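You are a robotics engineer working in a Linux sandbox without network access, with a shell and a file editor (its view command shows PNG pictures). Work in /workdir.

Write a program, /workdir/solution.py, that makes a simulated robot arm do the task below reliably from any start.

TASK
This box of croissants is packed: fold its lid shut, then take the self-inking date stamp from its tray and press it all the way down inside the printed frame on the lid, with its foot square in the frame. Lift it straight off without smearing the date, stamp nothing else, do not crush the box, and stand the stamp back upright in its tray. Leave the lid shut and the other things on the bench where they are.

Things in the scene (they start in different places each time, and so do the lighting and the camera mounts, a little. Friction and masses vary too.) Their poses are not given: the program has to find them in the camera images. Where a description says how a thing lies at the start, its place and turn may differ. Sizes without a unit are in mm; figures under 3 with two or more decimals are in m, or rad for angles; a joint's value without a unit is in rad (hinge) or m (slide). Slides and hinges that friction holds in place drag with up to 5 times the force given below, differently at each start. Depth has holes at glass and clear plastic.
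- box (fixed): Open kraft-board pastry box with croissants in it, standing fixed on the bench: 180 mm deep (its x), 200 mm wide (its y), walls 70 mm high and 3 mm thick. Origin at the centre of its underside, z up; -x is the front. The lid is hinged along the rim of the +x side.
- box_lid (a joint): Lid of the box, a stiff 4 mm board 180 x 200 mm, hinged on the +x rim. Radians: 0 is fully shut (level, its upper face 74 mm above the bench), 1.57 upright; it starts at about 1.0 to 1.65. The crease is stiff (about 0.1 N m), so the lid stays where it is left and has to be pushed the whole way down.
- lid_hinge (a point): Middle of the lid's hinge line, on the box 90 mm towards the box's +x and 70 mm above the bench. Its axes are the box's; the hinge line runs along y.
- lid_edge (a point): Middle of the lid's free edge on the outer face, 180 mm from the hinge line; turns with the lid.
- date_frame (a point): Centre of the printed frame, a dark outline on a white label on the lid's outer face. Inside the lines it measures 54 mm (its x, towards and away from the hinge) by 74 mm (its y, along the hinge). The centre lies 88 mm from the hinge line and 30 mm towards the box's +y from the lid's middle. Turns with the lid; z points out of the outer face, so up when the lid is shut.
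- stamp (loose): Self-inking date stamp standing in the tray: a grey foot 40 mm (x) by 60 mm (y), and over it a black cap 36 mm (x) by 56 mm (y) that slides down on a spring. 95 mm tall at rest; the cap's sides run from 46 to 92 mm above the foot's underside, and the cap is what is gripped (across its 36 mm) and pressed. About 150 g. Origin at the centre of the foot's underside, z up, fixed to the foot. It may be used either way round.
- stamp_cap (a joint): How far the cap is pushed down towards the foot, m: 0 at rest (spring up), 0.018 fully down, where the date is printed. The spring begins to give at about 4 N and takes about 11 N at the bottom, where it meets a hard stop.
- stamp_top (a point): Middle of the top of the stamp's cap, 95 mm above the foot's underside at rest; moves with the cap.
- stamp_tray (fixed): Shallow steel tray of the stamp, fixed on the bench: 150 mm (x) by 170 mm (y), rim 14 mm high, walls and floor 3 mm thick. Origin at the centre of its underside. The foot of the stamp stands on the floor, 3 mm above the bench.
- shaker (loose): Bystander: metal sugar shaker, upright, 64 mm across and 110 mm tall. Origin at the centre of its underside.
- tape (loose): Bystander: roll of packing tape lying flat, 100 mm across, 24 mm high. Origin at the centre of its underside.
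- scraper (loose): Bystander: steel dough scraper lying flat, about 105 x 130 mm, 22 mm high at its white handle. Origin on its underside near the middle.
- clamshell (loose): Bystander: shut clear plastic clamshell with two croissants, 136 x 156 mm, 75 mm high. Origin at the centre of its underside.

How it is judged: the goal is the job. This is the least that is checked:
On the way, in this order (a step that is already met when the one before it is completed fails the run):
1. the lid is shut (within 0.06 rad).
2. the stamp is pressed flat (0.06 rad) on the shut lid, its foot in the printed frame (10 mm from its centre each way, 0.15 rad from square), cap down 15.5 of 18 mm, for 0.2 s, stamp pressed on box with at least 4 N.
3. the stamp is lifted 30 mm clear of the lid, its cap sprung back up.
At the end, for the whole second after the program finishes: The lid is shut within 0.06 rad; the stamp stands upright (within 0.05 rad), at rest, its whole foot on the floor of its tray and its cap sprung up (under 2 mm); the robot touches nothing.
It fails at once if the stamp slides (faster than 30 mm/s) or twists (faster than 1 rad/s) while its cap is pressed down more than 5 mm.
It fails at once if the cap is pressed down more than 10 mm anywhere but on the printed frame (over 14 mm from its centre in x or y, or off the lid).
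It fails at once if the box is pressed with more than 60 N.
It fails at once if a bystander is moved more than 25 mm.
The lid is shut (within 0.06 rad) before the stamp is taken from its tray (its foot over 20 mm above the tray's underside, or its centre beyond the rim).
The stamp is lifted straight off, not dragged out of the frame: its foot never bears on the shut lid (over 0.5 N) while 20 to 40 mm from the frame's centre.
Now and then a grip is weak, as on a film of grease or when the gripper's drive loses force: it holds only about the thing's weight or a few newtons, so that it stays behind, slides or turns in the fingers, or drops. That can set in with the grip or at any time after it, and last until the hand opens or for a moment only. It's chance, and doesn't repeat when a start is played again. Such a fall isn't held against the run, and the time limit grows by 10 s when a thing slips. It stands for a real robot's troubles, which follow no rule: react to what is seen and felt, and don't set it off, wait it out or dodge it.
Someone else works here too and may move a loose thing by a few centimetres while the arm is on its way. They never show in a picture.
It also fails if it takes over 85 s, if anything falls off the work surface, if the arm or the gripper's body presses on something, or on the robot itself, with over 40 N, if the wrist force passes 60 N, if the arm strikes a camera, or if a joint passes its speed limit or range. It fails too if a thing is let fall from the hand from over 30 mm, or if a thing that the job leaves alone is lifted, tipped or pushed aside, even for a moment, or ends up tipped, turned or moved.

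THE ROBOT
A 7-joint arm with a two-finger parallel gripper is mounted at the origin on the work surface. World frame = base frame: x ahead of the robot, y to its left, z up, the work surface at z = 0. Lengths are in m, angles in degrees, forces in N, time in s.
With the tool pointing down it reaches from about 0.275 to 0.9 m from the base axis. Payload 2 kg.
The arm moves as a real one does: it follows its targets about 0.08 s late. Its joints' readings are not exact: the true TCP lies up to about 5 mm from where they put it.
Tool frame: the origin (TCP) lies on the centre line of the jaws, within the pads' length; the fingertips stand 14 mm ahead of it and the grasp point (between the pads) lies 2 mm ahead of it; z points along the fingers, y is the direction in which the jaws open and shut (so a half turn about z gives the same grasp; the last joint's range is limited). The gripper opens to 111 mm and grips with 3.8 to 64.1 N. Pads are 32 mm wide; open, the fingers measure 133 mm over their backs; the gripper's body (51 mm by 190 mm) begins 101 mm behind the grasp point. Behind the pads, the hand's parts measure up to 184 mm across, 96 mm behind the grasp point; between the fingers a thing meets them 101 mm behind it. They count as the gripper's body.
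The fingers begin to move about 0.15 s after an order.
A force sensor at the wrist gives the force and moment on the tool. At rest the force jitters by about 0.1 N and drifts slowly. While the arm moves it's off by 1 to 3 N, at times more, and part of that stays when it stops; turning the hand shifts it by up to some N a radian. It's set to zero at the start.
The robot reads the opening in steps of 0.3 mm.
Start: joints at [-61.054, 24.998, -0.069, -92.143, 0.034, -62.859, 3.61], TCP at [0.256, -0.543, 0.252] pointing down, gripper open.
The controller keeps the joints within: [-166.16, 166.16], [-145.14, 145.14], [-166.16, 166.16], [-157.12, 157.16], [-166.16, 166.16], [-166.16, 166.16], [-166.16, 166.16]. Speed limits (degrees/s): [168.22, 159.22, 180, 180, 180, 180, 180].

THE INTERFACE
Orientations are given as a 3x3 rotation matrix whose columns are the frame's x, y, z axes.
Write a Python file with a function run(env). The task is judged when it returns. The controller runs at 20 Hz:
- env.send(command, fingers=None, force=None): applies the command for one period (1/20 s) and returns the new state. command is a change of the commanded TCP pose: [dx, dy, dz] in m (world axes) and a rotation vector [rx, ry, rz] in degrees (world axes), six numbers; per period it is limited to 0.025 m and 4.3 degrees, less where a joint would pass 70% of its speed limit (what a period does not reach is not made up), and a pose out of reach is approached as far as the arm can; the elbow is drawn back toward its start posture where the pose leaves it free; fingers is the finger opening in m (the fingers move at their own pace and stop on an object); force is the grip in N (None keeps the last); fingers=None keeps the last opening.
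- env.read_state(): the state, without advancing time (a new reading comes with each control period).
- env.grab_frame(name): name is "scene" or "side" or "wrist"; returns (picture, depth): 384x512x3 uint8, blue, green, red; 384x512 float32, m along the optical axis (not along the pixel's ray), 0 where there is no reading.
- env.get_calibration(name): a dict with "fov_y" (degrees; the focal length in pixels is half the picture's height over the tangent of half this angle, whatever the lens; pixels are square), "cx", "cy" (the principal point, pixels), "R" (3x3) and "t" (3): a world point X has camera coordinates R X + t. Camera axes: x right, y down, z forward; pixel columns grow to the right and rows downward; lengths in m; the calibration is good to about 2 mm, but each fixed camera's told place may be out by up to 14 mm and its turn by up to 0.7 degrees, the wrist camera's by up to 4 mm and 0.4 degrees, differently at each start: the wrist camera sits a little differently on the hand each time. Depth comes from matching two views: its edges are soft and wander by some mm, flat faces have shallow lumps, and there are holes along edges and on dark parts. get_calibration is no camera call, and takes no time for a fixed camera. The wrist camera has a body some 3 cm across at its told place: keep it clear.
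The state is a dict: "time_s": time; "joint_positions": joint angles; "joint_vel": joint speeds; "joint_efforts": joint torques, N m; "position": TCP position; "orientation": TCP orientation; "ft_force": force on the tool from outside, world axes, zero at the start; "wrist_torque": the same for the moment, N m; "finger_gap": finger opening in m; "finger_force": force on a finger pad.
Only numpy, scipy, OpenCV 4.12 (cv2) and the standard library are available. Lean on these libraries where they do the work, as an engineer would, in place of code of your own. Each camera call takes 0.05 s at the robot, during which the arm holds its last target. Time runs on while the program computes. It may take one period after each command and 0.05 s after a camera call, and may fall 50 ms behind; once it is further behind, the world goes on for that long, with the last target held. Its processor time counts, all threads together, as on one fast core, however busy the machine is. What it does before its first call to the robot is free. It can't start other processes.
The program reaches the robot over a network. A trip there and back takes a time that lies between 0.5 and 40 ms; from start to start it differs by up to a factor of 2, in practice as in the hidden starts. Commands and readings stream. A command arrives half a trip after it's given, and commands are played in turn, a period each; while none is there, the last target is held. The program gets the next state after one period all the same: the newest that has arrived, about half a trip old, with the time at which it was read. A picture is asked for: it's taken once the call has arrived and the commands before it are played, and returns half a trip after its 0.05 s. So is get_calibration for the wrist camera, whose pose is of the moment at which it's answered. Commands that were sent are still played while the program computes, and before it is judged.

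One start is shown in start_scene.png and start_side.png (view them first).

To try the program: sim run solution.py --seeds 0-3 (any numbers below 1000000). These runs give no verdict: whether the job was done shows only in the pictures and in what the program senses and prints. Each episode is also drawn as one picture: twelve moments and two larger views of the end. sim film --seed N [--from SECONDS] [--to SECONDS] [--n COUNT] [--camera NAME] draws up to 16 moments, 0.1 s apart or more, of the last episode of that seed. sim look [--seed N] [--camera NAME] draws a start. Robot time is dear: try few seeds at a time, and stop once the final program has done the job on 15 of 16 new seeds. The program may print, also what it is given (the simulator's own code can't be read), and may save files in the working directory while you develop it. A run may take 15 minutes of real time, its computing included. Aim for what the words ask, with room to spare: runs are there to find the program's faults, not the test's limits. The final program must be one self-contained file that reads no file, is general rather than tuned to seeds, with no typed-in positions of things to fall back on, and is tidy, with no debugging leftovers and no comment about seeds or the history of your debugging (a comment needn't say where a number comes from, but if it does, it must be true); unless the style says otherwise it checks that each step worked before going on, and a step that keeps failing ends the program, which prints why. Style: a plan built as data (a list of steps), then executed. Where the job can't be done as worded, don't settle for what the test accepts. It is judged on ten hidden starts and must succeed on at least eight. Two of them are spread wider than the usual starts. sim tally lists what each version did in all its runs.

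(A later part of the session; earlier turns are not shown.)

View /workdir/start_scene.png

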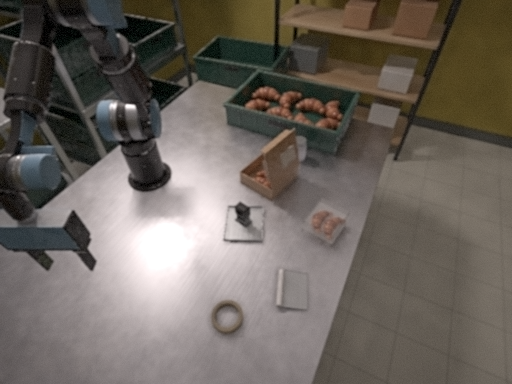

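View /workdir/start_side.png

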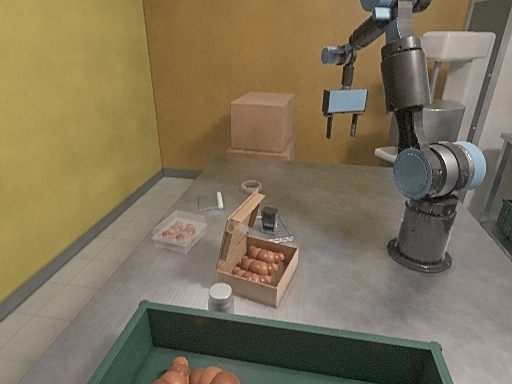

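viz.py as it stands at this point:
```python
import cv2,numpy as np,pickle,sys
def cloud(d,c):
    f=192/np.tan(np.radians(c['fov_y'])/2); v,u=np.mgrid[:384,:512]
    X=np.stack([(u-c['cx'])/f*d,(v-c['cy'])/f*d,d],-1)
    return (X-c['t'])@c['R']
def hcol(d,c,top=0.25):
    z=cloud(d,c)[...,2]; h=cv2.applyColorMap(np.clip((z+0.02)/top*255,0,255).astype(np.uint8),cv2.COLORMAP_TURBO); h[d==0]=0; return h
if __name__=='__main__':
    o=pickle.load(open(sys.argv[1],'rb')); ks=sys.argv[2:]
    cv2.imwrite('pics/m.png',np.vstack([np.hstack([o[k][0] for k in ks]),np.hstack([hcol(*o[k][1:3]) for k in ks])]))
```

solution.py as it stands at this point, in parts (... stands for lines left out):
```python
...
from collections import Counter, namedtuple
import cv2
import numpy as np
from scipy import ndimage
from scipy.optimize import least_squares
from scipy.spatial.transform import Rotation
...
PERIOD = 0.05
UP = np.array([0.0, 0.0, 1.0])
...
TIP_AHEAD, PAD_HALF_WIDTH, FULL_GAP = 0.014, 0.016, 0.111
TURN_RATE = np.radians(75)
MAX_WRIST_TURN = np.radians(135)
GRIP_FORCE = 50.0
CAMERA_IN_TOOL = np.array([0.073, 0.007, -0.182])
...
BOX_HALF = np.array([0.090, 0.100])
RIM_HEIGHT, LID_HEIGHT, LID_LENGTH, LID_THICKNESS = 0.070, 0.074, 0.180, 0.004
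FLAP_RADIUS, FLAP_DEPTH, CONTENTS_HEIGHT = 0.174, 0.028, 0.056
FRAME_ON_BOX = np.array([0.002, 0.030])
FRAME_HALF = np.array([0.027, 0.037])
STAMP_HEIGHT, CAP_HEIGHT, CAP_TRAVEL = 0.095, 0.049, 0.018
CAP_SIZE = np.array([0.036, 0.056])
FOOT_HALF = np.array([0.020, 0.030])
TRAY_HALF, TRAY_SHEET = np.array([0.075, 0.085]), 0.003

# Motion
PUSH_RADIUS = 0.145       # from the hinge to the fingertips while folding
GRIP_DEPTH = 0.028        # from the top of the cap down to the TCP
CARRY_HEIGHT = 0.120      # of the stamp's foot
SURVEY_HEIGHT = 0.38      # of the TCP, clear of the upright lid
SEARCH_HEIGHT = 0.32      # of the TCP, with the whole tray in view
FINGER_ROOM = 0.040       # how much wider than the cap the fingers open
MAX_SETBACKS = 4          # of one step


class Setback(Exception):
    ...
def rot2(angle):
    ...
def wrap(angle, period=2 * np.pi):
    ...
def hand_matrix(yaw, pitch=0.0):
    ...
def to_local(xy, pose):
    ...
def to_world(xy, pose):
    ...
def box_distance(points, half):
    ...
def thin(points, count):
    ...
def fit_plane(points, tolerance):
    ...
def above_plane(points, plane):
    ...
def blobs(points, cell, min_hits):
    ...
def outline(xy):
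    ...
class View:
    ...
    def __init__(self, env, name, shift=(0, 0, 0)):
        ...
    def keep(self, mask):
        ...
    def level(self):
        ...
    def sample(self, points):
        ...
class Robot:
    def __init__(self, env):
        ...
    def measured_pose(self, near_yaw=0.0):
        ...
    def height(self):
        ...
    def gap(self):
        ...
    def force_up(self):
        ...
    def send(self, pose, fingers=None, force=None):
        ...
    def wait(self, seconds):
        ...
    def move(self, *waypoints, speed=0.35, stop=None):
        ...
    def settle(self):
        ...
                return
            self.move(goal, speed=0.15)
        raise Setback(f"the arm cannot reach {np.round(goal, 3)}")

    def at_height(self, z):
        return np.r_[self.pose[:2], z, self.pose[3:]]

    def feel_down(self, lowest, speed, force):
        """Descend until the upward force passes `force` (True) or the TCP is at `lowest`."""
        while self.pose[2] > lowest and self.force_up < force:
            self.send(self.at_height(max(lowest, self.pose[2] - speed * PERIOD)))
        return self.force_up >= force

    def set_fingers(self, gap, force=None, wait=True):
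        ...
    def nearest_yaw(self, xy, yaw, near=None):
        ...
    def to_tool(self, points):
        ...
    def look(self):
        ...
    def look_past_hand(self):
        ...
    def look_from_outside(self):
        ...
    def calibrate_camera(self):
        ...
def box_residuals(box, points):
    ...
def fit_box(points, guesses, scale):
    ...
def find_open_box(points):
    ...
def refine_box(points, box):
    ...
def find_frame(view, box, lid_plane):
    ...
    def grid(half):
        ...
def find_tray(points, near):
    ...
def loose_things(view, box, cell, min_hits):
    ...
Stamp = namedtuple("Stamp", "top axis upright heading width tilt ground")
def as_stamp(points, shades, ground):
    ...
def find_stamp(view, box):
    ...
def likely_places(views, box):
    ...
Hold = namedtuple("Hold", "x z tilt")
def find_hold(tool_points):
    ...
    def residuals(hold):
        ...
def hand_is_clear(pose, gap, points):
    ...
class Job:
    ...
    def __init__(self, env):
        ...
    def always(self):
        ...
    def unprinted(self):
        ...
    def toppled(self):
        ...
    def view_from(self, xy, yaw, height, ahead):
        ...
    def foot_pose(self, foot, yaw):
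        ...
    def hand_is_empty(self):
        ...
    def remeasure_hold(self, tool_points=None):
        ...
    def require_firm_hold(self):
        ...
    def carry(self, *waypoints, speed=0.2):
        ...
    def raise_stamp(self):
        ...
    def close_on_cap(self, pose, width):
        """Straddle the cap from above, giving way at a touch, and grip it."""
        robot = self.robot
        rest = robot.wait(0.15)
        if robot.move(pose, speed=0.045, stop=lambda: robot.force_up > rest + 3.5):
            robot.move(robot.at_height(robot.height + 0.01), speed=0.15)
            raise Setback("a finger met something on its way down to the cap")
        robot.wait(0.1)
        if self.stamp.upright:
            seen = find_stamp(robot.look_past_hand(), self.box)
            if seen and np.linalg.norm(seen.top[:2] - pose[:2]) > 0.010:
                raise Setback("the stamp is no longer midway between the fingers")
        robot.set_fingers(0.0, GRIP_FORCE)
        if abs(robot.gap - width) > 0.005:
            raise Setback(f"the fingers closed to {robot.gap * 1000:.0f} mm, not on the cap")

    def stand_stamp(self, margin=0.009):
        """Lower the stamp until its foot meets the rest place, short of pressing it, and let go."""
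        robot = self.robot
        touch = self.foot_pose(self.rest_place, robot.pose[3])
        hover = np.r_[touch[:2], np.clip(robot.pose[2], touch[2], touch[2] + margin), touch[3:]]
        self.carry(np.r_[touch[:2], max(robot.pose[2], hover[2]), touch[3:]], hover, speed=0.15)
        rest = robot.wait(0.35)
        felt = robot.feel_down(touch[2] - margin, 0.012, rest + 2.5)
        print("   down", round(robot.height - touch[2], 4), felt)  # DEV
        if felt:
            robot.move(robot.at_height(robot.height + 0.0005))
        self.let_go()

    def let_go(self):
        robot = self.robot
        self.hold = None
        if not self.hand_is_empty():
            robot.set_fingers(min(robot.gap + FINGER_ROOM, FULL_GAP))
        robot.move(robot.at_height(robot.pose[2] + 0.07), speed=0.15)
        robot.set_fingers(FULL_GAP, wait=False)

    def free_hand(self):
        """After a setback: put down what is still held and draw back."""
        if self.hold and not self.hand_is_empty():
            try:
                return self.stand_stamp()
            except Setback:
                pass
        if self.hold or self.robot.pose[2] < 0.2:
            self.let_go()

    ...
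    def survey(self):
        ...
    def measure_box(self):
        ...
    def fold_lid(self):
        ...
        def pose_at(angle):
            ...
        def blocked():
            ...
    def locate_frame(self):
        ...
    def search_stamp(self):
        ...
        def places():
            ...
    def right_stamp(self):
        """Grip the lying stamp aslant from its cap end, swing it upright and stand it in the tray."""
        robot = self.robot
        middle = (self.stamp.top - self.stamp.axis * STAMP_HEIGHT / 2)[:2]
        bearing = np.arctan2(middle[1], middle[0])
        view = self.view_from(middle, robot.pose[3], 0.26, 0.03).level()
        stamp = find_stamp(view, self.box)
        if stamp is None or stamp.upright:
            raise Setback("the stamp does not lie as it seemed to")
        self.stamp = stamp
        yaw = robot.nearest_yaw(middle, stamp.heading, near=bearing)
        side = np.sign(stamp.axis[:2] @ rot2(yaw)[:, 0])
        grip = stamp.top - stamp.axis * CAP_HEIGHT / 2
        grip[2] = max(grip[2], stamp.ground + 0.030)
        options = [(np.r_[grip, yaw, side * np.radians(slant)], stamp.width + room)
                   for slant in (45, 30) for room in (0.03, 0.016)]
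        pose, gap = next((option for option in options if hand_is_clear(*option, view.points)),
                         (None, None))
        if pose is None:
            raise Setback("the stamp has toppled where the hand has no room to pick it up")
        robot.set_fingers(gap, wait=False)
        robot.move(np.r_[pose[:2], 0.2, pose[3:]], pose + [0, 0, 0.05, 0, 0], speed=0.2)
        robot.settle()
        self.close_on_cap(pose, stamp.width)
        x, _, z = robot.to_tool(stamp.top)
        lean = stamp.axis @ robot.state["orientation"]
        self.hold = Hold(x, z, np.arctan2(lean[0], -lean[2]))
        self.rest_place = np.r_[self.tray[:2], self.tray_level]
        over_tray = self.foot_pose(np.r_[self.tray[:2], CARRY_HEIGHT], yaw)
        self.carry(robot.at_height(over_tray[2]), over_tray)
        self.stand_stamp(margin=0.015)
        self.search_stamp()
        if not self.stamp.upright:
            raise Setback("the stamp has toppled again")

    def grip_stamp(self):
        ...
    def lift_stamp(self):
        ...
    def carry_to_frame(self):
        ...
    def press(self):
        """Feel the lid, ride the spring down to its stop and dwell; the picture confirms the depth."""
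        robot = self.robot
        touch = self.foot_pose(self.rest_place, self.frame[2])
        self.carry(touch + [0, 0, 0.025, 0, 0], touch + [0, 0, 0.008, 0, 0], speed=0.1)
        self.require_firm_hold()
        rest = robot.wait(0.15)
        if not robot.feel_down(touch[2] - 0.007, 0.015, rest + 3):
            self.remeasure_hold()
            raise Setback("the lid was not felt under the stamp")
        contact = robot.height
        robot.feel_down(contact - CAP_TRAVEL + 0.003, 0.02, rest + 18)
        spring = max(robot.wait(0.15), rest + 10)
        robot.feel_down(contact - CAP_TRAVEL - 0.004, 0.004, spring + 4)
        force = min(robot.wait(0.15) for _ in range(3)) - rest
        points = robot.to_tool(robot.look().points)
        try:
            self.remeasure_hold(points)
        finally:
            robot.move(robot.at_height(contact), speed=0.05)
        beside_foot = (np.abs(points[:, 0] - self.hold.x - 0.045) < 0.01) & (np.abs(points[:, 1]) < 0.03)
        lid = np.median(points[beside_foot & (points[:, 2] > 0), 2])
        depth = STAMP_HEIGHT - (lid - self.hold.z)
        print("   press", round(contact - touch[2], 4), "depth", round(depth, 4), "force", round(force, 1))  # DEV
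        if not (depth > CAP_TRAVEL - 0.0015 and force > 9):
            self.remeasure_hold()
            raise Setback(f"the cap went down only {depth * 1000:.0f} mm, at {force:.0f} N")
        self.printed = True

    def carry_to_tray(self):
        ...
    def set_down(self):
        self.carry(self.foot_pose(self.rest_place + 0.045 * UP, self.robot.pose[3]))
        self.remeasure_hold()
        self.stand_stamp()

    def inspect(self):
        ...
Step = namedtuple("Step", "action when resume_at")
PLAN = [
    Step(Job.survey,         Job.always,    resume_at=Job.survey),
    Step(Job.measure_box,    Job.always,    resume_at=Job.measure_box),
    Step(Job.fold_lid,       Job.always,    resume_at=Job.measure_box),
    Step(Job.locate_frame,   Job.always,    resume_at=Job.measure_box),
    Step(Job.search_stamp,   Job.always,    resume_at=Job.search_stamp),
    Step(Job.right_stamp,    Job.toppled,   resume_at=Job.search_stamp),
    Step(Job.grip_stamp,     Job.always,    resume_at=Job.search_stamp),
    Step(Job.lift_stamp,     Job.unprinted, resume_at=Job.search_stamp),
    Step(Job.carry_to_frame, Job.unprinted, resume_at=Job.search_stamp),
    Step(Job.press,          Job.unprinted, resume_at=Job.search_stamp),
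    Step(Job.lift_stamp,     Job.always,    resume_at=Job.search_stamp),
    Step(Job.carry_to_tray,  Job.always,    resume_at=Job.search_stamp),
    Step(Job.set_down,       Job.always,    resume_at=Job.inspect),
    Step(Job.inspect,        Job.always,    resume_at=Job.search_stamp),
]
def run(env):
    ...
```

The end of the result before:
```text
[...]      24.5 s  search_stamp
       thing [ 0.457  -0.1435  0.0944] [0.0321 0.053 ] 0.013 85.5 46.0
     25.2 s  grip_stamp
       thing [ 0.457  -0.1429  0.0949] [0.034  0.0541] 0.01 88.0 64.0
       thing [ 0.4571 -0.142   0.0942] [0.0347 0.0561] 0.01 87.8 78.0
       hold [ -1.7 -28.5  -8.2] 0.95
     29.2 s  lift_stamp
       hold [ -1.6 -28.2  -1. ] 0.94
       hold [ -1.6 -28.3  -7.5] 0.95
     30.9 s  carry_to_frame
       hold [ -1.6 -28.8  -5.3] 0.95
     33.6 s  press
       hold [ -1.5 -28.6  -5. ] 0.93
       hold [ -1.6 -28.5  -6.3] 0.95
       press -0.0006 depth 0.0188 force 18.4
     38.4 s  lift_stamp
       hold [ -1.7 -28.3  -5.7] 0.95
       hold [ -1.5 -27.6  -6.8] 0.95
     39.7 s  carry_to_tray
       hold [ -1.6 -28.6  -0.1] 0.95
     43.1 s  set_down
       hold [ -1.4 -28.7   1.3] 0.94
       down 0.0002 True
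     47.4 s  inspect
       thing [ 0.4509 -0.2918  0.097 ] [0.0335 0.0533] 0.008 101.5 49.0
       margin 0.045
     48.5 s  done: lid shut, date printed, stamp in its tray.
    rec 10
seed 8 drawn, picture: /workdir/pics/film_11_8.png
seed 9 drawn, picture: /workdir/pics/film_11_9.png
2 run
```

```bash
cd /workdir; python3 - <<'E'
s=open('solution.py').read()
a=s.index("    def stand_stamp"); b=s.index("    def let_go")
s=s[:a]+'''    def approach_rest_place(self):
        """Come down to where even a stamp sliding in the fingers cannot touch yet."""
        robot = self.robot
        goal = self.foot_pose(self.rest_place + 0.045 * UP, robot.pose[3])
        self.carry(np.r_[goal[:2], min(goal[2], robot.pose[2]), goal[3:]])

    def stand_stamp(self, margin=0.008):
        """Lower the stamp until its foot meets the rest place, short of pressing it, and let go."""
        robot = self.robot
        touch = self.foot_pose(self.rest_place, robot.pose[3])
        if robot.lower(np.r_[touch[:2], min(robot.pose[2], touch[2] + margin), touch[3:]]):
            self.remeasure_hold()
        felt = robot.feel_down(touch[2] - margin, 0.012, robot.wait(0.2) + 2.5)
        print("   down", round(robot.height - touch[2], 4), felt)  # DEV
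        if felt:
            robot.move(robot.at_height(robot.height + 0.0005))
        self.let_go()

'''+s[b:]
s=s.replace('''        if robot.lower(np.r_[touch[:2], min(robot.pose[2], touch[2] + margin), touch[3:]]):
            self.remeasure_hold()
''','''        robot.lower(np.r_[touch[:2], min(robot.pose[2], touch[2] + margin), touch[3:]])
''')
s=s.replace('''    def feel_down(''','''    def lower(self, pose):
        """Descend slowly to the pose; at a touch on the way, back off and return False."""
        rest = self.wait(0.2)
        touched = self.move(pose, speed=0.045, stop=lambda: self.force_up > rest + 3.5)
        if touched:
            self.move(self.at_height(self.height + 0.008), speed=0.15)
        return not touched

    def feel_down(''')
s=s.replace('''        rest = robot.wait(0.15)
        if robot.move(pose, speed=0.045, stop=lambda: robot.force_up > rest + 3.5):
            robot.move(robot.at_height(robot.height + 0.01), speed=0.15)
''','''        if not robot.lower(pose):
''')
s=s.replace('''                return self.stand_stamp()
''','''                self.approach_rest_place()
                return self.stand_stamp()
''')
s=s.replace('''        self.stand_stamp(margin=0.015)''','''        self.approach_rest_place()
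        self.stand_stamp(margin=0.015)''')
s=s.replace("        self.carry(self.foot_pose(self.rest_place + 0.045 * UP, self.robot.pose[3]))\n","        self.approach_rest_place()\n")
s=s.replace("CARRY_HEIGHT = 0.120","CARRY_HEIGHT = 0.125")
open('solution.py','w').write(s)
E
cat > topple.py <<'E'

def _topple(self):
    if getattr(self,'did',0): return Job.carry_to_frame(self)
    self.did=1; r=self.robot
    side=np.sign(to_local(self.tray[:2],self.box)[1])
    xy=to_world(np.array([-0.03,side*(0.1+OFF)]),self.box)
    self.carry(self.foot_pose(np.r_[xy,CARRY_HEIGHT],r.nearest_yaw(xy,self.frame[2]+TURN))); r.wait(0.3)
    r.set_fingers(0.05); r.set_fingers(0.0,50); raise Setback('injected drop')
PLAN[8]=Step(_topple,Job.unprinted,Job.search_stamp)
E
(cat solution.py rec.py topple.py; echo "OFF,TURN=0.012,0") > ta.py
(cat solution.py rec.py topple.py; echo "OFF,TURN=0.008,np.pi/2") > tb.py
sim run ta.py --seeds 10; sim run tb.py --seeds 11
```

```text
seed 10: ran (71.83 s, 0.66 s of it while the program computed)
  peaks (forces smoothed over 0.04 s; joint_speed as a share of its limit): {'wrist_N': 22.11, 'joint_speed': 0.7}
  printed:
      0.0 s  survey
      0.0 s  measure_box
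       box [ 0.523 -0.192 -0.249  1.495] [ 0.517 -0.203 -0.241  1.492] 0.96
      2.7 s  fold_lid
       lid felt 0.0716
     10.1 s  locate_frame
       frame [ 0.53  -0.172 -0.241] 0.9 [0.006  0.0335] 0.0 lid -0.0046
     12.4 s  search_stamp
       cand [(0.7, array([0.258, 0.812])), (0.71, array([0.368, 0.781])), (0.73, array([0.44 , 0.123])), (0.77, array([0.385, 0.655]))]
       thing [0.2708 0.8354 0.1178] [0.1416 0.3285] 0.001 179.4 105.0
       thing [0.3515 0.8071 0.0621] [0.0634 0.1317] 0.101 75.5 87.0
       thing [0.4873 0.7999 0.0628] [0.0587 0.1169] 0.055 11.6 74.5
       thing [0.2157 0.8078 0.0628] [0.0605 0.1246] 0.104 15.8 106.0
       thing [0.213  0.6594 0.0626] [0.0603 0.1259] 0.089 56.8 108.0
       thing [0.4884 0.6324 0.0623] [0.0528 0.1036] 0.161 134.6 89.0
       thing [0.3156 0.6308 0.0553] [0.0351 0.0767] 0.384 81.1 118.0
       thing [0.4103 0.6536 0.0581] [0.0328 0.0866] 0.408 149.0 98.0
       tray [0.483 0.597 3.089] 0.0003 [ 0.043 -0.024]
       thing [0.2861 0.8968 0.1177] [0.0189 0.2533] 0.001 180.0 154.0
       thing [0.4939 0.8012 0.0629] [0.0586 0.1229] 0.026 5.1 132.0
       thing [0.61   0.6441 0.0642] [0.0484 0.1045] 0.028 61.4 138.0
       thing [0.3525 0.8075 0.0622] [0.0648 0.1317] 0.133 76.0 152.0
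       thing [0.2156 0.8079 0.0629] [0.059  0.1247] 0.101 15.5 154.0
       thing [0.3665 0.6537 0.0629] [0.0567 0.1178] 0.03 9.7 161.0
       thing [0.2229 0.6506 0.0608] [0.062  0.1464] 0.27 62.1 156.0
       thing [0.5997 0.5135 0.054 ] [0.006  0.0685] 0.46 176.1 50.0
       thing [0.4281 0.513  0.0375] [0.006  0.0541] 0.638 5.7 65.0
       thing [0.129  0.5903 0.0435] [0.0035 0.0139] 0.99 80.2 38.0
       thing [0.4388 0.0948 0.0976] [0.0334 0.0522] 0.028 114.8 35.0
       tray [0.421 0.059 0.367] 0.0018 [0.03  0.027]
     19.8 s  grip_stamp
       thing [0.4381 0.1001 0.0935] [0.0342 0.0545] 0.015 114.7 57.0
       thing [0.4392 0.1013 0.0933] [0.0376 0.0566] 0.014 114.0 67.0
       hold [ -1.6 -28.2   3. ] 0.94
     25.3 s  lift_stamp
       hold [ -1.7 -27.8   0.8] 0.95
       hold [ -1.5 -28.    2.3] 0.95
     27.1 s  _topple
             _topple did not work: injected drop
     30.8 s  search_stamp
       thing [0.5545 0.0185 0.0557] [0.0365 0.0914] 0.006 55.0 49.0
     31.5 s  right_stamp
       thing [0.5556 0.0202 0.0555] [0.0394 0.0934] 0.017 57.1 42.0
       down 0.011 True
       thing [0.4268 0.0536 0.0975] [0.0331 0.0533] 0.019 60.1 29.0
     46.6 s  grip_stamp
       thing [0.4297 0.0581 0.0938] [0.0348 0.0541] 0.012 62.6 19.0
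       thing [0.4293 0.0584 0.0935] [0.0341 0.055 ] 0.013 61.0 13.0
       hold [ -0.4 -27.7  -0. ] 0.94
     52.4 s  lift_stamp
       hold [ -0.3 -27.3   0.3] 0.94
       hold [ -0.5 -27.6  -6.6] 0.95
     54.2 s  _topple
       hold [ -0.8 -27.9   5.4] 0.95
     56.1 s  press
       hold [ -0.2 -27.7   1.3] 0.94
       hold [ -0.3 -27.7   6.6] 0.96
       press -0.0001 depth 0.0182 force 18.6
     61.3 s  lift_stamp
       hold [ -0.4 -27.4   0.4] 0.94
       hold [ -0.5 -27.   -1.5] 0.95
     62.7 s  carry_to_tray
       hold [ -0.2 -27.5   0.6] 0.94
     64.6 s  set_down
       hold [ -0.5 -27.9   0.8] 0.94
       down 0.0004 True
     69.6 s  inspect
       thing [0.4215 0.0576 0.0976] [0.0343 0.0536] 0.01 76.5 25.0
       margin 0.038
     70.4 s  done: lid shut, date printed, stamp in its tray.
    rec 11
seed 10 drawn, picture: /workdir/pics/film_12_10.png
1 run
seed 11: ran (57.01 s, 0.68 s of it while the program computed)
  peaks (forces smoothed over 0.04 s; joint_speed as a share of its limit): {'wrist_N': 12.57, 'joint_speed': 0.51}
  printed:
      0.0 s  survey
      0.0 s  measure_box
       box [ 0.366 -0.241 -0.339  1.169] [ 0.363 -0.246 -0.332  1.189] 0.96
      2.0 s  fold_lid
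       lid felt 0.0721
      8.8 s  locate_frame
       frame [ 0.38  -0.211 -0.332] 0.85 [0.0045 0.038 ] 0.0 lid 0.0053
     10.8 s  search_stamp
       cand [(0.35, array([0.459, 0.082])), (0.52, array([0.606, 0.618])), (0.55, array([0.222, 0.638])), (0.56, array([0.347, 0.767]))]
       thing [0.4686 0.1098 0.0978] [0.0321 0.0554] 0.017 80.8 49.0
       tray [0.467 0.124 2.775] 0.0019 [-0.007  0.012]
     12.7 s  grip_stamp
       thing [0.468  0.1098 0.0938] [0.0338 0.0552] 0.013 80.0 50.0
       thing [0.4675 0.1097 0.0936] [0.0343 0.0553] 0.014 80.3 53.0
       hold [ -1.8 -27.7   3.8] 0.95
     17.0 s  lift_stamp
       hold [ -1.6 -27.4   1. ] 0.94
       hold [ -1.8 -27.5   2.3] 0.95
     18.8 s  _topple
             _topple did not work: injected drop
     22.7 s  search_stamp
       thing [ 0.4127 -0.0323  0.0363] [0.0583 0.0932] 0.015 30.5 35.0
     23.2 s  right_stamp
       thing [ 0.432  -0.0199  0.0361] [0.0524 0.0554] 0.035 122.4 35.0
             right_stamp did not work: the stamp does not lie as it seemed to
     24.2 s  search_stamp
       thing [ 0.4313 -0.02    0.0362] [0.0518 0.0561] 0.029 122.9 32.0
       cand [(0.31, array([ 0.429, -0.036])), (0.44, array([0.458, 0.753])), (0.44, array([0.498, 0.594])), (0.47, array([0.608, 0.618]))]
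       thing [ 0.4339 -0.019   0.0361] [0.048  0.0542] 0.028 123.7 36.0
       thing [0.5294 0.8996 0.1179] [0.0216 0.2063] 0.02 0.8 108.0
       thing [0.4324 0.5084 0.1165] [0.0177 0.1325] 0.247 179.4 135.0
       thing [0.3718 0.6511 0.0627] [0.0622 0.1316] 0.111 3.7 141.0
       thing [0.4942 0.6294 0.0631] [0.0566 0.115 ] 0.121 138.5 166.0
       thing [0.3543 0.8014 0.0616] [0.0694 0.1411] 0.207 80.8 158.0
       thing [0.2558 0.8117 0.0586] [0.051  0.0853] 0.214 178.4 172.0
       thing [0.2393 0.7036 0.0555] [0.0254 0.0796] 0.482 7.8 151.0
       thing [0.213  0.582  0.0481] [0.0188 0.0252] 0.575 26.9 153.5
       thing [0.6136 0.6466 0.0652] [0.061  0.1241] 0.023 60.2 68.0
       thing [0.609  0.7878 0.0605] [0.0575 0.1111] 0.061 121.9 56.0
       thing [0.4897 0.5078 0.1252] [0.0198 0.2141] 0.033 179.8 58.0
       thing [0.3653 0.6447 0.0643] [0.0707 0.1403] 0.164 11.3 59.0
       thing [0.5328 0.3819 0.1093] [0.0404 0.0547] 0.04 70.3 119.0
     30.8 s  grip_stamp
       thing [0.5446 0.3734 0.1057] [0.0559 0.0566] 0.005 51.3 132.0
       thing [0.4944 0.4961 0.0957] [0.0075 0.1492] 1.432 0.5 63.0
       thing [0.4672 0.516  0.1089] [0.0069 0.0166] 1.244 177.9 32.0
             grip_stamp did not work: the stamp does not stand under the hand
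     34.3 s  search_stamp
       thing [0.4455 0.501  0.1303] [0.0191 0.2369] 0.026 0.2 39.0
       thing [0.5462 0.3743 0.1101] [0.0534 0.0536] 0.005 111.7 109.0
       cand [(0.3, array([ 0.427, -0.036])), (0.47, array([0.61 , 0.618])), (0.53, array([0.35 , 0.763])), (0.54, array([0.221, 0.633]))]
       thing [ 0.439  -0.0229  0.0363] [0.0479 0.0529] 0.024 121.5 39.0
       thing [ 0.3933 -0.0512  0.0329] [0.0357 0.0578] 0.412 127.0 75.0
       thing [0.5757 0.5991 0.1227] [0.2185 0.311 ] 0.026 179.3 106.0
       thing [0.3793 0.6431 0.0615] [0.0642 0.1348] 0.126 4.9 111.0
       thing [0.488  0.7815 0.0613] [0.0555 0.1323] 0.304 13.9 118.0
       thing [0.3839 0.7544 0.0437] [0.0296 0.0779] 0.307 68.4 87.0
       thing [0.5548 0.3956 0.0785] [0.0154 0.0515] 0.14 159.3 132.0
       thing [0.2496 0.895  0.118 ] [0.0187 0.205 ] 0.001 180.0 134.0
       thing [0.4864 0.7919 0.0629] [0.0621 0.1323] 0.112 12.8 149.0
       thing [0.5103 0.6141 0.0622] [0.0585 0.1215] 0.069 145.9 167.0
       thing [0.3513 0.7993 0.0622] [0.0595 0.1291] 0.116 79.2 149.0
       thing [0.2236 0.8035 0.0622] [0.0659 0.1318] 0.134 11.7 169.0
       thing [0.3664 0.6474 0.0621] [0.063  0.1275] 0.061 10.5 141.0
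       thing [0.2194 0.6607 0.0627] [0.0668 0.132 ] 0.151 54.7 162.0
       thing [0.5322 0.5071 0.1124] [0.0112 0.0502] 0.891 176.7 59.0
       thing [0.3751 0.5105 0.0726] [0.0072 0.0782] 1.212 3.0 46.0
       thing [0.1304 0.6045 0.0791] [0.0044 0.0291] 0.426 91.5 60.0
       thing [0.1979 0.6413 0.1233] [0.1754 0.3067] 0.034 89.7 79.0
       thing [0.3581 0.6402 0.0629] [0.0646 0.1335] 0.08 18.4 80.0
       thing [0.212  0.6495 0.0673] [0.0599 0.1263] 0.128 62.8 91.0
       thing [0.482  0.6322 0.0577] [0.0463 0.0885] 0.209 127.3 96.0
     42.9 s  right_stamp
       thing [0.7056 0.6313 0.0975] [0.0039 0.0789] 0.074 90.0 84.0
       thing [0.4312 0.502  0.1181] [0.0215 0.2079] 0.05 179.7 135.0
       thing [0.367  0.6448 0.0626] [0.063  0.1252] 0.109 14.1 124.0
       thing [0.3523 0.7642 0.0615] [0.0519 0.0975] 0.197 99.2 141.0
       thing [0.2405 0.6389 0.0511] [0.0338 0.1541] 0.43 63.4 127.0
       thing [0.4451 0.755  0.0491] [0.0336 0.0466] 0.312 161.6 131.0
       thing [0.5305 0.4017 0.0541] [0.0096 0.036 ] 1.122 30.2 191.0
       thing [0.2976 0.7885 0.0407] [0.0123 0.0293] 0.224 60.5 90.0
             right_stamp did not work: the stamp does not lie as it seemed to
     44.3 s  search_stamp
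       thing [0.5356 0.5091 0.1238] [0.1411 0.4412] 0.033 19.4 84.0
       thing [0.6148 0.6348 0.0648] [0.0576 0.1082] 0.014 61.6 102.0
       thing [0.375  0.6428 0.0634] [0.0645 0.1352] 0.112 6.0 83.0
       thing [0.2283 0.6415 0.0607] [0.0585 0.1536] 0.363 63.0 100.0
       thing [0.3532 0.7529 0.0565] [0.0466 0.0885] 0.2 110.2 101.0
     45.0 s  right_stamp
       thing [0.4891 0.7919 0.0622] [0.0664 0.1371] 0.123 10.0 145.0
       thing [0.3539 0.8036 0.0623] [0.0637 0.1356] 0.132 76.7 144.0
       thing [0.2242 0.8047 0.0625] [0.0625 0.1342] 0.137 11.2 164.0
       thing [0.5069 0.6215 0.0624] [0.0625 0.1322] 0.159 141.8 161.0
       thing [0.252  0.8948 0.1181] [0.0195 0.1147] 0.036 179.6 124.0
       thing [0.1205 0.7361 0.1173] [0.0235 0.0662] 0.156 93.4 137.0
       thing [0.3637 0.6476 0.0634] [0.0584 0.1219] 0.019 13.5 137.0
       thing [0.2258 0.6585 0.0621] [0.061  0.1316] 0.253 57.1 156.0
       thing [0.5313 0.5091 0.0578] [0.0053 0.046 ] 0.323 174.8 52.0
       thing [0.4004 0.5102 0.0313] [0.0038 0.0306] 0.4 4.1 43.0
       thing [0.1301 0.6072 0.0349] [0.0023 0.0089] 1.031 93.5 54.0
             right_stamp did not work: the stamp does not lie as it seemed to
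     46.2 s  search_stamp
       thing [0.1197 0.7543 0.118 ] [0.0232 0.1546] 0.001 90.3 148.0
       thing [0.5092 0.6125 0.0618] [0.0611 0.1242] 0.062 147.7 171.0
       thing [0.4857 0.7852 0.0622] [0.0586 0.1376] 0.238 14.0 157.0
       thing [0.225  0.8031 0.0624] [0.0644 0.1332] 0.132 10.6 172.0
       thing [0.3501 0.7969 0.0626] [0.0606 0.1216] 0.138 80.2 152.0
       thing [0.3664 0.6456 0.0623] [0.0622 0.1242] 0.08 11.3 148.0
       thing [0.2164 0.6548 0.0623] [0.0637 0.1339] 0.161 57.9 166.0
       thing [0.3562 0.5038 0.1111] [0.0207 0.0923] 0.539 0.5 51.0
       thing [0.5154 0.5008 0.118 ] [0.0235 0.0663] 0.101 175.9 150.0
       thing [0.1299 0.5788 0.0922] [0.0047 0.028 ] 0.909 87.1 57.0
       cand [(0.29, array([ 0.427, -0.032])), (0.31, array([0.219, 0.868])), (0.43, array([0.349, 0.768])), (0.46, array([0.221, 0.634]))]
       thing [ 0.4389 -0.0241  0.0364] [0.0469 0.0527] 0.027 122.4 38.0
       thing [0.2903 0.7917 0.1181] [0.226  0.3686] 0.001 179.3 107.0
       thing [0.3482 0.8    0.0626] [0.0601 0.1245] 0.07 79.8 128.0
       thing [0.2179 0.806  0.0623] [0.0606 0.125 ] 0.078 14.5 139.0
       thing [0.22   0.6686 0.0623] [0.0552 0.1117] 0.096 53.1 115.0
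       thing [0.4601 0.7918 0.0606] [0.0492 0.095 ] 0.256 26.3 145.0
       thing [0.3904 0.6555 0.0629] [0.0456 0.0886] 0.321 173.7 132.0
     54.1 s  right_stamp
       thing [0.5101 0.6115 0.0623] [0.0596 0.1232] 0.022 147.8 172.0
       thing [0.3534 0.501  0.1179] [0.0255 0.1577] 0.051 2.3 146.0
       thing [0.3667 0.6455 0.0626] [0.0613 0.1259] 0.113 9.8 151.0
       thing [0.2357 0.7984 0.0619] [0.058  0.1247] 0.333 9.2 171.0
       thing [0.2234 0.6653 0.0626] [0.0583 0.124 ] 0.155 52.1 176.0
       thing [0.5277 0.5012 0.118 ] [0.0224 0.0823] 0.066 178.0 161.0
       thing [0.3499 0.7566 0.0596] [0.0468 0.0876] 0.212 105.1 175.0
             right_stamp did not work: the stamp has toppled where the hand has no room to pick it up
    Giving up: right_stamp failed 4 times; last because the stamp has toppled where the hand has no room to pick it up.
    rec 12
seed 11 drawn, picture: /workdir/pics/film_13_11.png
1 run
```

```bash
cd /workdir; python3 - <<'E'
import pickle,cv2,numpy as np
from viz import *
rows=[]
for k,ts in ((11,(31,32.6)),(12,(23,24.3))):
    fr,st=pickle.load(open(f'data/r{k}.pk','rb'))
    print([(i,f[4],round(f[3]['time_s'],1)) for i,f in enumerate(fr)])
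    f=[f for f in fr if f[4]=='wrist' and ts[0]<f[3]['time_s']<ts[1]][:2]
    r=[]
    for g in f:
        r+= [cv2.resize((255*(g[0][30:230,160:360]/255.)**0.7).astype(np.uint8),(400,400)),cv2.resize(hcol(g[1],g[2],0.1)[30:230,160:360],(400,400))]
    rows.append(np.hstack(r))
cv2.imwrite('pics/m.png',np.vstack(rows))
E
sim film --seed 10 --from 32 --to 47 --n 16 --camera side
```

View /workdir/pics/m.png

```text
[(0, 'wrist', 0.0), (1, 'scene', 0.0), (2, 'side', 0.0), (3, 'wrist', 2.7), (4, 'wrist', 12.4), (5, 'scene', 12.4), (6, 'side', 12.4), (7, 'wrist', 16.2), (8, 'wrist', 17.3), (9, 'wrist', 19.8), (10, 'wrist', 22.7), (11, 'wrist', 24.7), (12, 'wrist', 25.3), (13, 'wrist', 25.9), (14, 'wrist', 27.1), (15, 'wrist', 31.5), (16, 'wrist', 32.5), (17, 'wrist', 46.6), (18, 'wrist', 49.8), (19, 'wrist', 51.9), (20, 'wrist', 52.4), (21, 'wrist', 53.0), (22, 'wrist', 54.2), (23, 'wrist', 56.1), (24, 'wrist', 57.2), (25, 'wrist', 60.5), (26, 'wrist', 62.0), (27, 'wrist', 62.7), (28, 'wrist', 64.6), (29, 'wrist', 65.7), (30, 'wrist', 70.4)]
[(0, 'wrist', 0.0), (1, 'scene', 0.0), (2, 'side', 0.0), (3, 'wrist', 2.0), (4, 'wrist', 10.8), (5, 'scene', 10.8), (6, 'side', 10.8), (7, 'wrist', 12.7), (8, 'wrist', 14.3), (9, 'wrist', 16.4), (10, 'wrist', 17.0), (11, 'wrist', 17.6), (12, 'wrist', 18.8), (13, 'wrist', 23.2), (14, 'wrist', 24.2), (15, 'wrist', 24.9), (16, 'scene', 24.9), (17, 'side', 24.9), (18, 'wrist', 25.6), (19, 'wrist', 29.3), (20, 'wrist', 30.8), (21, 'wrist', 32.8), (22, 'wrist', 35.3), (23, 'scene', 35.3), (24, 'side', 35.3), (25, 'wrist', 37.3), (26, 'wrist', 39.8), (27, 'wrist', 41.7), (28, 'wrist', 42.9), (29, 'wrist', 44.3), (30, 'wrist', 45.0), (31, 'wrist', 46.2), (32, 'wrist', 47.1), (33, 'scene', 47.1), (34, 'side', 47.1), (35, 'wrist', 50.4), (36, 'wrist', 54.1), (37, 'wrist', 55.5)]
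picture: /workdir/pics/part_0_10.png
```

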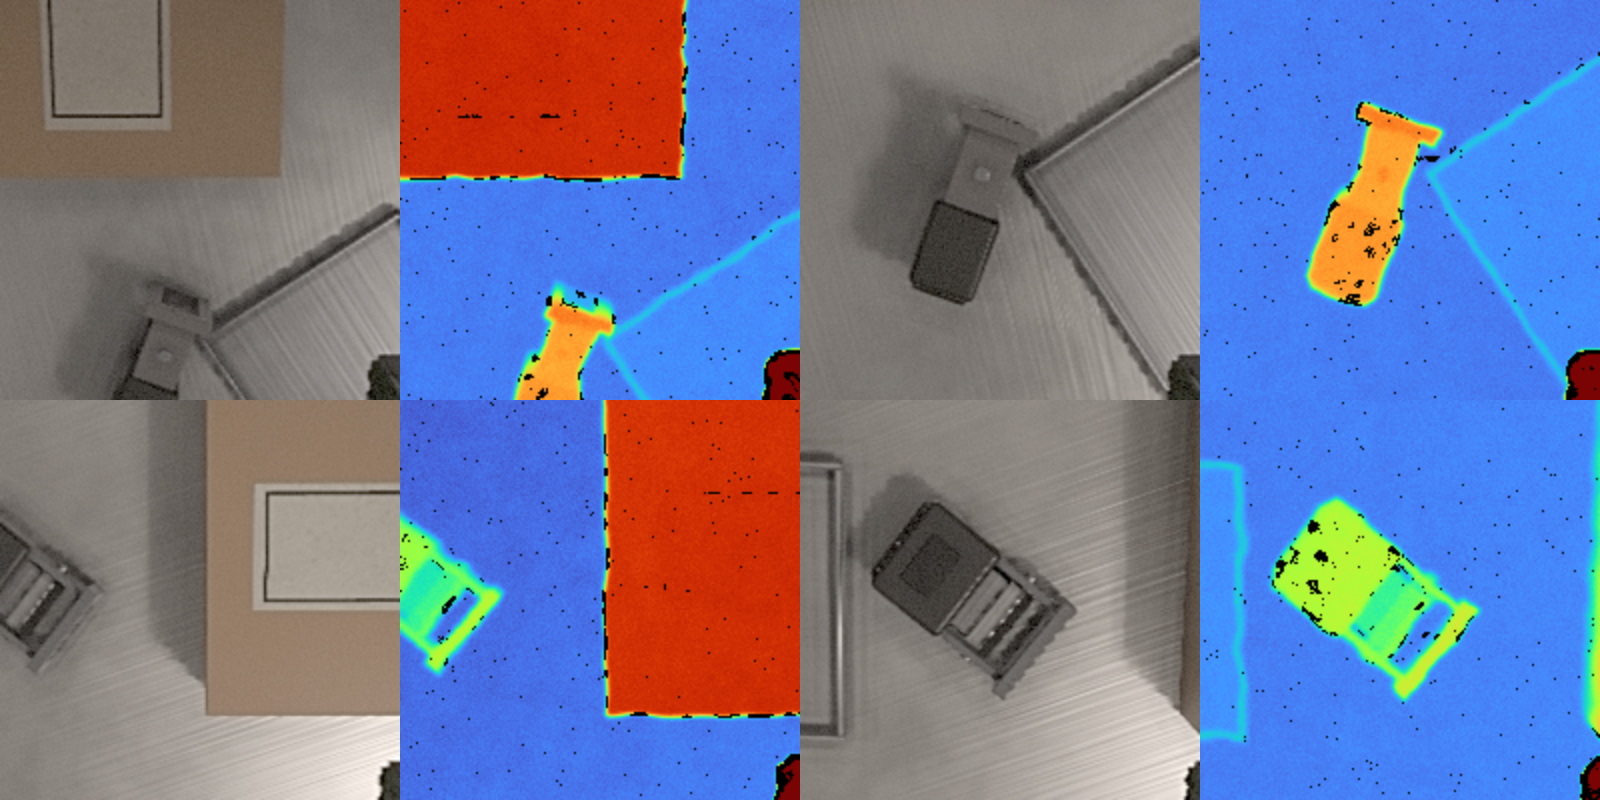

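View /workdir/pics/part_0_10.png

```bash
cd /workdir; python3 -c "
import pickle,numpy as np
from scipy.spatial.transform import Rotation as R
np.set_printoptions(suppress=True,linewidth=200)
fr,st=pickle.load(open('data/r11.pk','rb'))
for s,c,f in st[::4]:
    t=s['time_s']
    if 32<t<46.6: print(round(t,2),(s['position']*1000).round(0),R.from_matrix(s['orientation']).as_euler('ZYX',degrees=True).round(0),s['ft_force'].round(1),s['joint_positions'].round(0),round(s['finger_gap']*1000))
"
```

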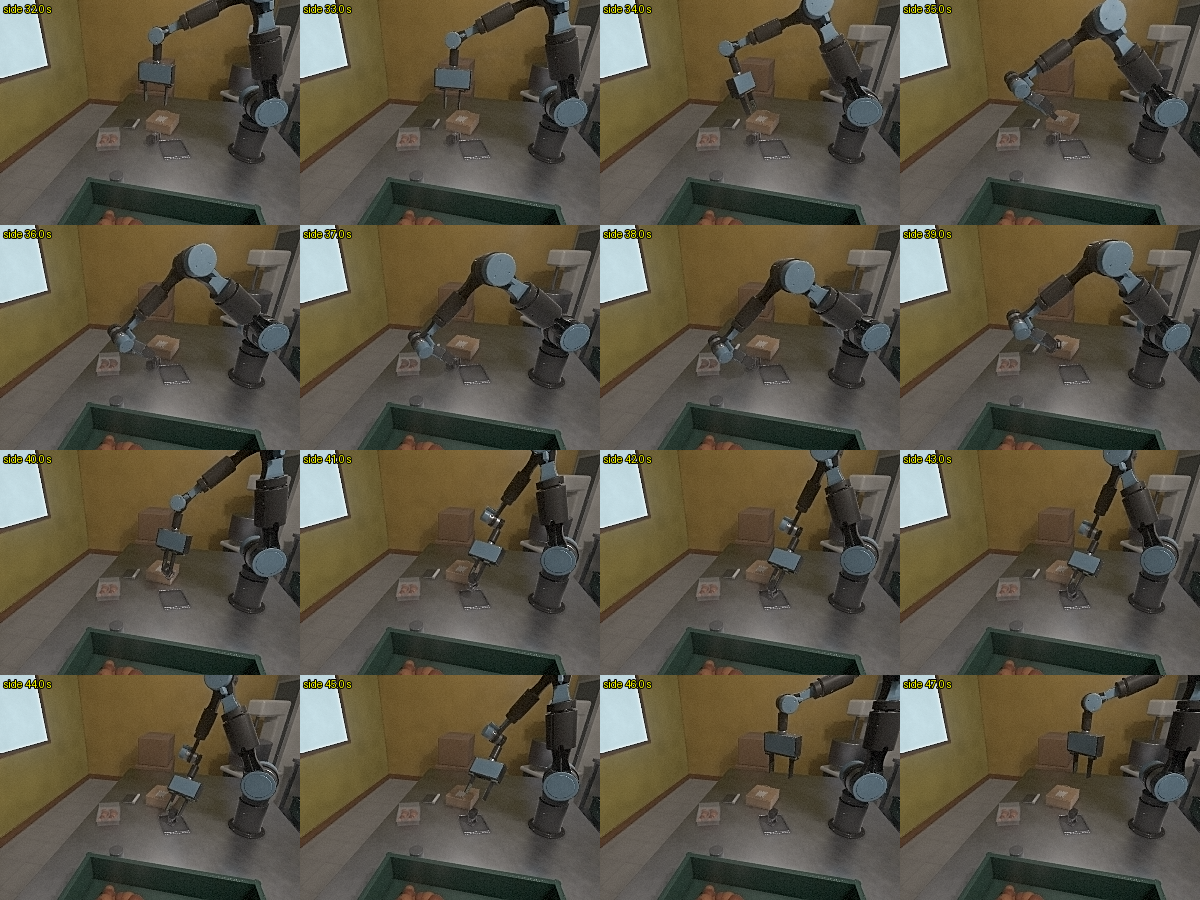

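```text
32.13 [557.  40. 264.] [-103.   -0.  180.] [ 0.4  2.3 -1.4] [ 11.  21.  -3. -97.   1. -63. 110.] 111
32.33 [561.  49. 258.] [-104.   -0.  180.] [ 1.1  1.  -0.5] [ 11.  22.  -3. -96.   1. -62. 111.] 111
32.59 [562.  46. 261.] [-104.   -0. -180.] [ 0.8  1.1 -0.2] [ 11.  22.  -3. -96.   1. -62. 111.] 111
32.79 [563.  48. 260.] [-101.    1. -180.] [1.  1.5 0.1] [ 10.  22.  -2. -97.   2. -62. 108.] 93
32.99 [563.  48. 256.] [ -91.    3. -180.] [-0.4  0.1 -0.3] [  6.  21.   0. -97.   4. -61.  96.] 66
33.19 [563.  45. 252.] [ -77.    7. -180.] [-0.7  0.1 -0.2] [  1.  22.   4. -97.   6. -63.  78.] 66
33.39 [564.  44. 247.] [ -62.   11. -180.] [-0.5  0.7  0.2] [ -4.  24.   8. -94.   8. -67.  63.] 66
33.59 [565.  43. 241.] [ -48.   15. -180.] [-0.4 -0.7  0.6] [ -7.  27.  12. -91.   7. -72.  49.] 66
33.79 [565.  42. 235.] [ -33.   19. -180.] [-0.6 -1.9  0.2] [ -8.  30.  15. -87.   5. -79.  38.] 66
33.99 [566.  41. 229.] [ -19.   24. -180.] [-0.5 -1.4  1.5] [ -8.  34.  18. -83.   1. -85.  28.] 66
34.19 [567.  40. 224.] [  -5.   28. -180.] [-0.3 -2.2  1.8] [ -7.  38.  21. -79.  -5. -92.  18.] 66
34.39 [568.  40. 218.] [ 10.  32. 180.] [-0.1 -3.1  1.3] [ -4.  41.  22. -77. -11. -97.   9.] 66
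34.59 [568.  39. 212.] [ 24.  36. 180.] [ 0.4 -3.3  1.7] [  -1.   43.   23.  -76.  -17. -100.   -0.] 66
34.79 [569.  40. 207.] [ 39.  40. 180.] [ 2.4 -3.5  0.8] [   3.   44.   23.  -78.  -24. -101.   -9.] 66
34.99 [569.  41. 198.] [ 51.  43. 180.] [ 1.9 -2.7  1.8] [  7.  44.  22. -82. -31. -99. -16.] 66
35.19 [570.  42. 172.] [ 57.  45. 180.] [ 1.3 -4.1  3.2] [ 10.  46.  19. -84. -33. -95. -18.] 66
35.39 [570.  39. 132.] [ 57.  45. 180.] [ 3.  -3.1  1.2] [ 11.  49.  17. -84. -33. -92. -17.] 66
35.59 [569.  39.  95.] [  57.   45. -180.] [ 3.3 -4.3  1.4] [ 13.  52.  15. -85. -33. -88. -17.] 66
35.79 [568.  39.  79.] [  57.   45. -180.] [ 2.8 -3.5  0.6] [ 14.  53.  13. -84. -32. -87. -17.] 66
35.99 [569.  40.  81.] [ 57.  45. 180.] [ 2.6 -3.6  1.8] [ 15.  53.  11. -84. -31. -86. -18.] 66
36.19 [569.  40.  81.] [ 57.  45. 180.] [ 2.6 -3.2  1.8] [ 16.  53.  10. -84. -30. -86. -19.] 66
36.39 [569.  39.  79.] [ 57.  45. 180.] [ 3.1 -3.4  1.5] [ 17.  54.   8. -83. -29. -86. -19.] 66
36.59 [569.  39.  72.] [ 57.  45. 180.] [ 2.9 -3.8  1.5] [ 17.  54.   7. -83. -29. -85. -20.] 66
36.79 [568.  39.  63.] [  57.   45. -180.] [ 2.7 -4.   1.3] [ 18.  55.   6. -83. -28. -84. -20.] 66
36.99 [569.  39.  54.] [ 57.  45. 180.] [ 2.5 -3.6  1.5] [ 19.  56.   5. -82. -28. -83. -20.] 66
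37.19 [569.  39.  45.] [ 57.  45. 180.] [ 2.9 -4.1  1.4] [ 19.  57.   4. -82. -27. -82. -20.] 66
37.39 [569.  39.  36.] [ 57.  45. 180.] [ 2.7 -3.7  1.9] [ 20.  58.   3. -82. -27. -81. -21.] 66
37.59 [568.  39.  30.] [  57.   45. -180.] [ 2.4 -3.4  1.1] [ 20.  58.   3. -82. -26. -81. -21.] 66
37.79 [569.  39.  30.] [ 57.  45. 180.] [ 2.4 -3.3  1.6] [ 21.  58.   2. -82. -26. -81. -21.] 66
37.99 [569.  39.  30.] [ 57.  45. 180.] [ 2.5 -3.4  1.5] [ 21.  59.   1. -81. -25. -80. -22.] 48
38.19 [569.  39.  30.] [ 57.  45. 180.] [ 2.5 -3.2  2.7] [ 21.  59.   1. -81. -25. -80. -22.] 36
38.39 [568.  40.  33.] [  57.   45. -180.] [ 3.  -3.7 -1. ] [ 22.  59.   0. -81. -24. -80. -22.] 36
38.59 [568.  39.  64.] [  57.   45. -180.] [ 2.9 -3.7 -0.3] [ 22.  56.  -1. -81. -24. -82. -24.] 36
38.79 [569.  40. 107.] [ 57.  45. 180.] [ 1.6 -3.1  1.2] [ 22.  53.  -1. -81. -23. -85. -25.] 36
38.99 [569.  39. 146.] [ 57.  45. 180.] [ 2.1 -2.4  0. ] [ 23.  51.  -2. -80. -23. -88. -27.] 36
39.19 [567.  41. 179.] [  57.   43. -180.] [ 3.9 -3.   0.1] [ 23.  47.  -2. -80. -22. -90. -29.] 36
39.39 [551.  45. 192.] [  57.   34. -180.] [ 3.3 -2.3 -0.6] [ 22.  40.  -3. -87. -18. -81. -31.] 36
39.59 [525.  46. 197.] [  57.   19. -180.] [ 2.8 -3.  -0.3] [ 19.  30.  -3. -98. -12. -67. -35.] 36
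39.79 [499.  48. 198.] [ 57.   4. 180.] [ 4.2 -3.8 -1.8] [  13.   21.   -2. -108.   -2.  -54.  -45.] 36
39.99 [474.  53. 198.] [ 58. -11. 180.] [ 2.7 -2.5 -1.2] [   4.   14.    0. -117.   13.  -43.  -63.] 36
40.19 [452.  53. 198.] [  57.  -24. -180.] [ 3.  -2.5 -0.5] [  -8.   10.    3. -124.   34.  -39.  -88.] 36
40.39 [435.  54. 197.] [  57.  -34. -180.] [ 2.9 -2.6 -1.5] [ -18.   11.    4. -129.   52.  -42. -112.] 36
40.59 [426.  52. 195.] [  56.  -39. -179.] [ 3.1 -2.1 -1.8] [ -23.   12.    3. -131.   59.  -45. -123.] 36
40.79 [428.  57. 186.] [ 58. -39. 180.] [ 3.5 -1.4 -0.1] [ -22.   14.    3. -131.   61.  -44. -127.] 36
40.99 [428.  58. 152.] [ 58. -39. 180.] [ 2.7 -2.4 -2. ] [ -23.   18.    3. -133.   67.  -41. -135.] 36
41.19 [426.  57. 119.] [  57.  -39. -179.] [ 3.6 -2.6 -3.4] [ -24.   23.    4. -134.   72.  -39. -142.] 36
41.39 [426.  57. 112.] [  57.  -39. -179.] [ 3.5 -2.3 -2.6] [ -24.   24.    4. -134.   73.  -39. -144.] 36
41.59 [426.  56. 114.] [  57.  -39. -180.] [ 3.7 -2.1 -1.8] [ -24.   24.    3. -134.   73.  -39. -144.] 36
41.79 [427.  56. 110.] [  57.  -39. -180.] [ 4.  -1.7 -2.2] [ -24.   25.    3. -134.   74.  -39. -146.] 36
41.99 [427.  57. 100.] [  57.  -39. -180.] [ 4.1 -1.6 -1.5] [ -24.   27.    3. -134.   75.  -39. -148.] 36
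42.19 [426.  56.  91.] [  57.  -39. -180.] [ 3.8 -1.7 -2.1] [ -24.   28.    2. -134.   77.  -38. -150.] 36
42.39 [426.  56.  84.] [  57.  -39. -179.] [ 3.5 -1.6 -1.9] [ -24.   29.    2. -134.   78.  -38. -152.] 36
42.59 [426.  55.  82.] [  57.  -39. -180.] [ 4.1 -2.  -1.9] [ -24.   29.    2. -134.   79.  -38. -153.] 36
42.79 [426.  56.  83.] [  57.  -39. -180.] [ 3.7 -1.9 -1.6] [ -24.   30.    2. -134.   79.  -38. -153.] 36
42.99 [426.  56.  80.] [  57.  -39. -180.] [ 3.3 -2.1 -0.8] [ -24.   30.    2. -134.   79.  -38. -154.] 36
43.19 [426.  56.  79.] [  57.  -39. -179.] [ 3.5 -1.8  3.2] [ -24.   30.    2. -134.   80.  -39. -154.] 36
43.39 [426.  56.  79.] [  57.  -39. -179.] [ 3.6 -2.1 -0.2] [ -24.   30.    1. -134.   80.  -39. -154.] 42
43.59 [426.  56.  79.] [  57.  -39. -180.] [ 3.6 -2.  -0.3] [ -24.   30.    1. -134.   80.  -39. -154.] 75
43.79 [426.  56.  79.] [  57.  -39. -180.] [ 3.8 -2.  -0.5] [ -24.   30.    1. -134.   80.  -39. -154.] 76
43.99 [425.  56.  83.] [  57.  -39. -179.] [ 3.5 -1.7 -1.8] [ -23.   30.    1. -134.   79.  -39. -153.] 76
44.19 [425.  56. 104.] [  57.  -39. -179.] [ 3.  -1.7 -1.2] [ -22.   26.   -0. -133.   75.  -40. -147.] 76
44.39 [427.  56. 135.] [  57.  -39. -180.] [ 2.6 -3.3 -0.3] [ -20.   22.   -1. -132.   70.  -42. -139.] 76
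44.59 [427.  56. 150.] [ 57. -39. 180.] [ 4.2 -1.6  0.1] [ -19.   19.   -2. -132.   68.  -43. -136.] 76
44.79 [425.  56. 152.] [  57.  -39. -179.] [ 4.6 -1.7 -1.5] [ -19.   19.   -2. -132.   67.  -43. -134.] 82
44.99 [424.  55. 190.] [  56.  -39. -178.] [ 3.7 -1.7 -3. ] [ -17.   14.   -3. -130.   60.  -46. -125.] 110
45.19 [425.  54. 258.] [  57.  -38. -179.] [ 2.5 -2.3  0.2] [ -14.    6.   -4. -126.   51.  -51. -109.] 111
45.39 [422.  47. 295.] [  57.  -29. -180.] [ 3.6 -3.7  0. ] [  -9.    0.   -2. -121.   35.  -53.  -88.] 111
45.59 [416.  42. 307.] [  57.  -15. -180.] [ 4.1 -2.3 -0.3] [  -3.   -1.    4. -117.   15.  -57.  -64.] 111
45.79 [412.  35. 316.] [  57.   -1. -180.] [ 2.7 -1.2  0.5] [   2.    1.    8. -113.    1.  -65.  -48.] 111
45.99 [410.  32. 317.] [  57.    5. -179.] [ 3.  -2.8  0.5] [   4.    4.    9. -112.   -4.  -69.  -43.] 111
46.19 [409.  30. 318.] [  57.    5. -180.] [ 2.8 -3.4  0.1] [   5.    4.    7. -111.   -4.  -69.  -43.] 111
46.39 [406.  33. 319.] [  57.    1. -179.] [ 3.4 -2.3  0.1] [   5.    2.    5. -112.   -1.  -67.  -46.] 111
46.59 [403.  31. 322.] [  57.   -0. -180.] [ 3.2 -3.2 -0. ] [   6.    1.    4. -113.    0.  -66.  -47.] 111
```

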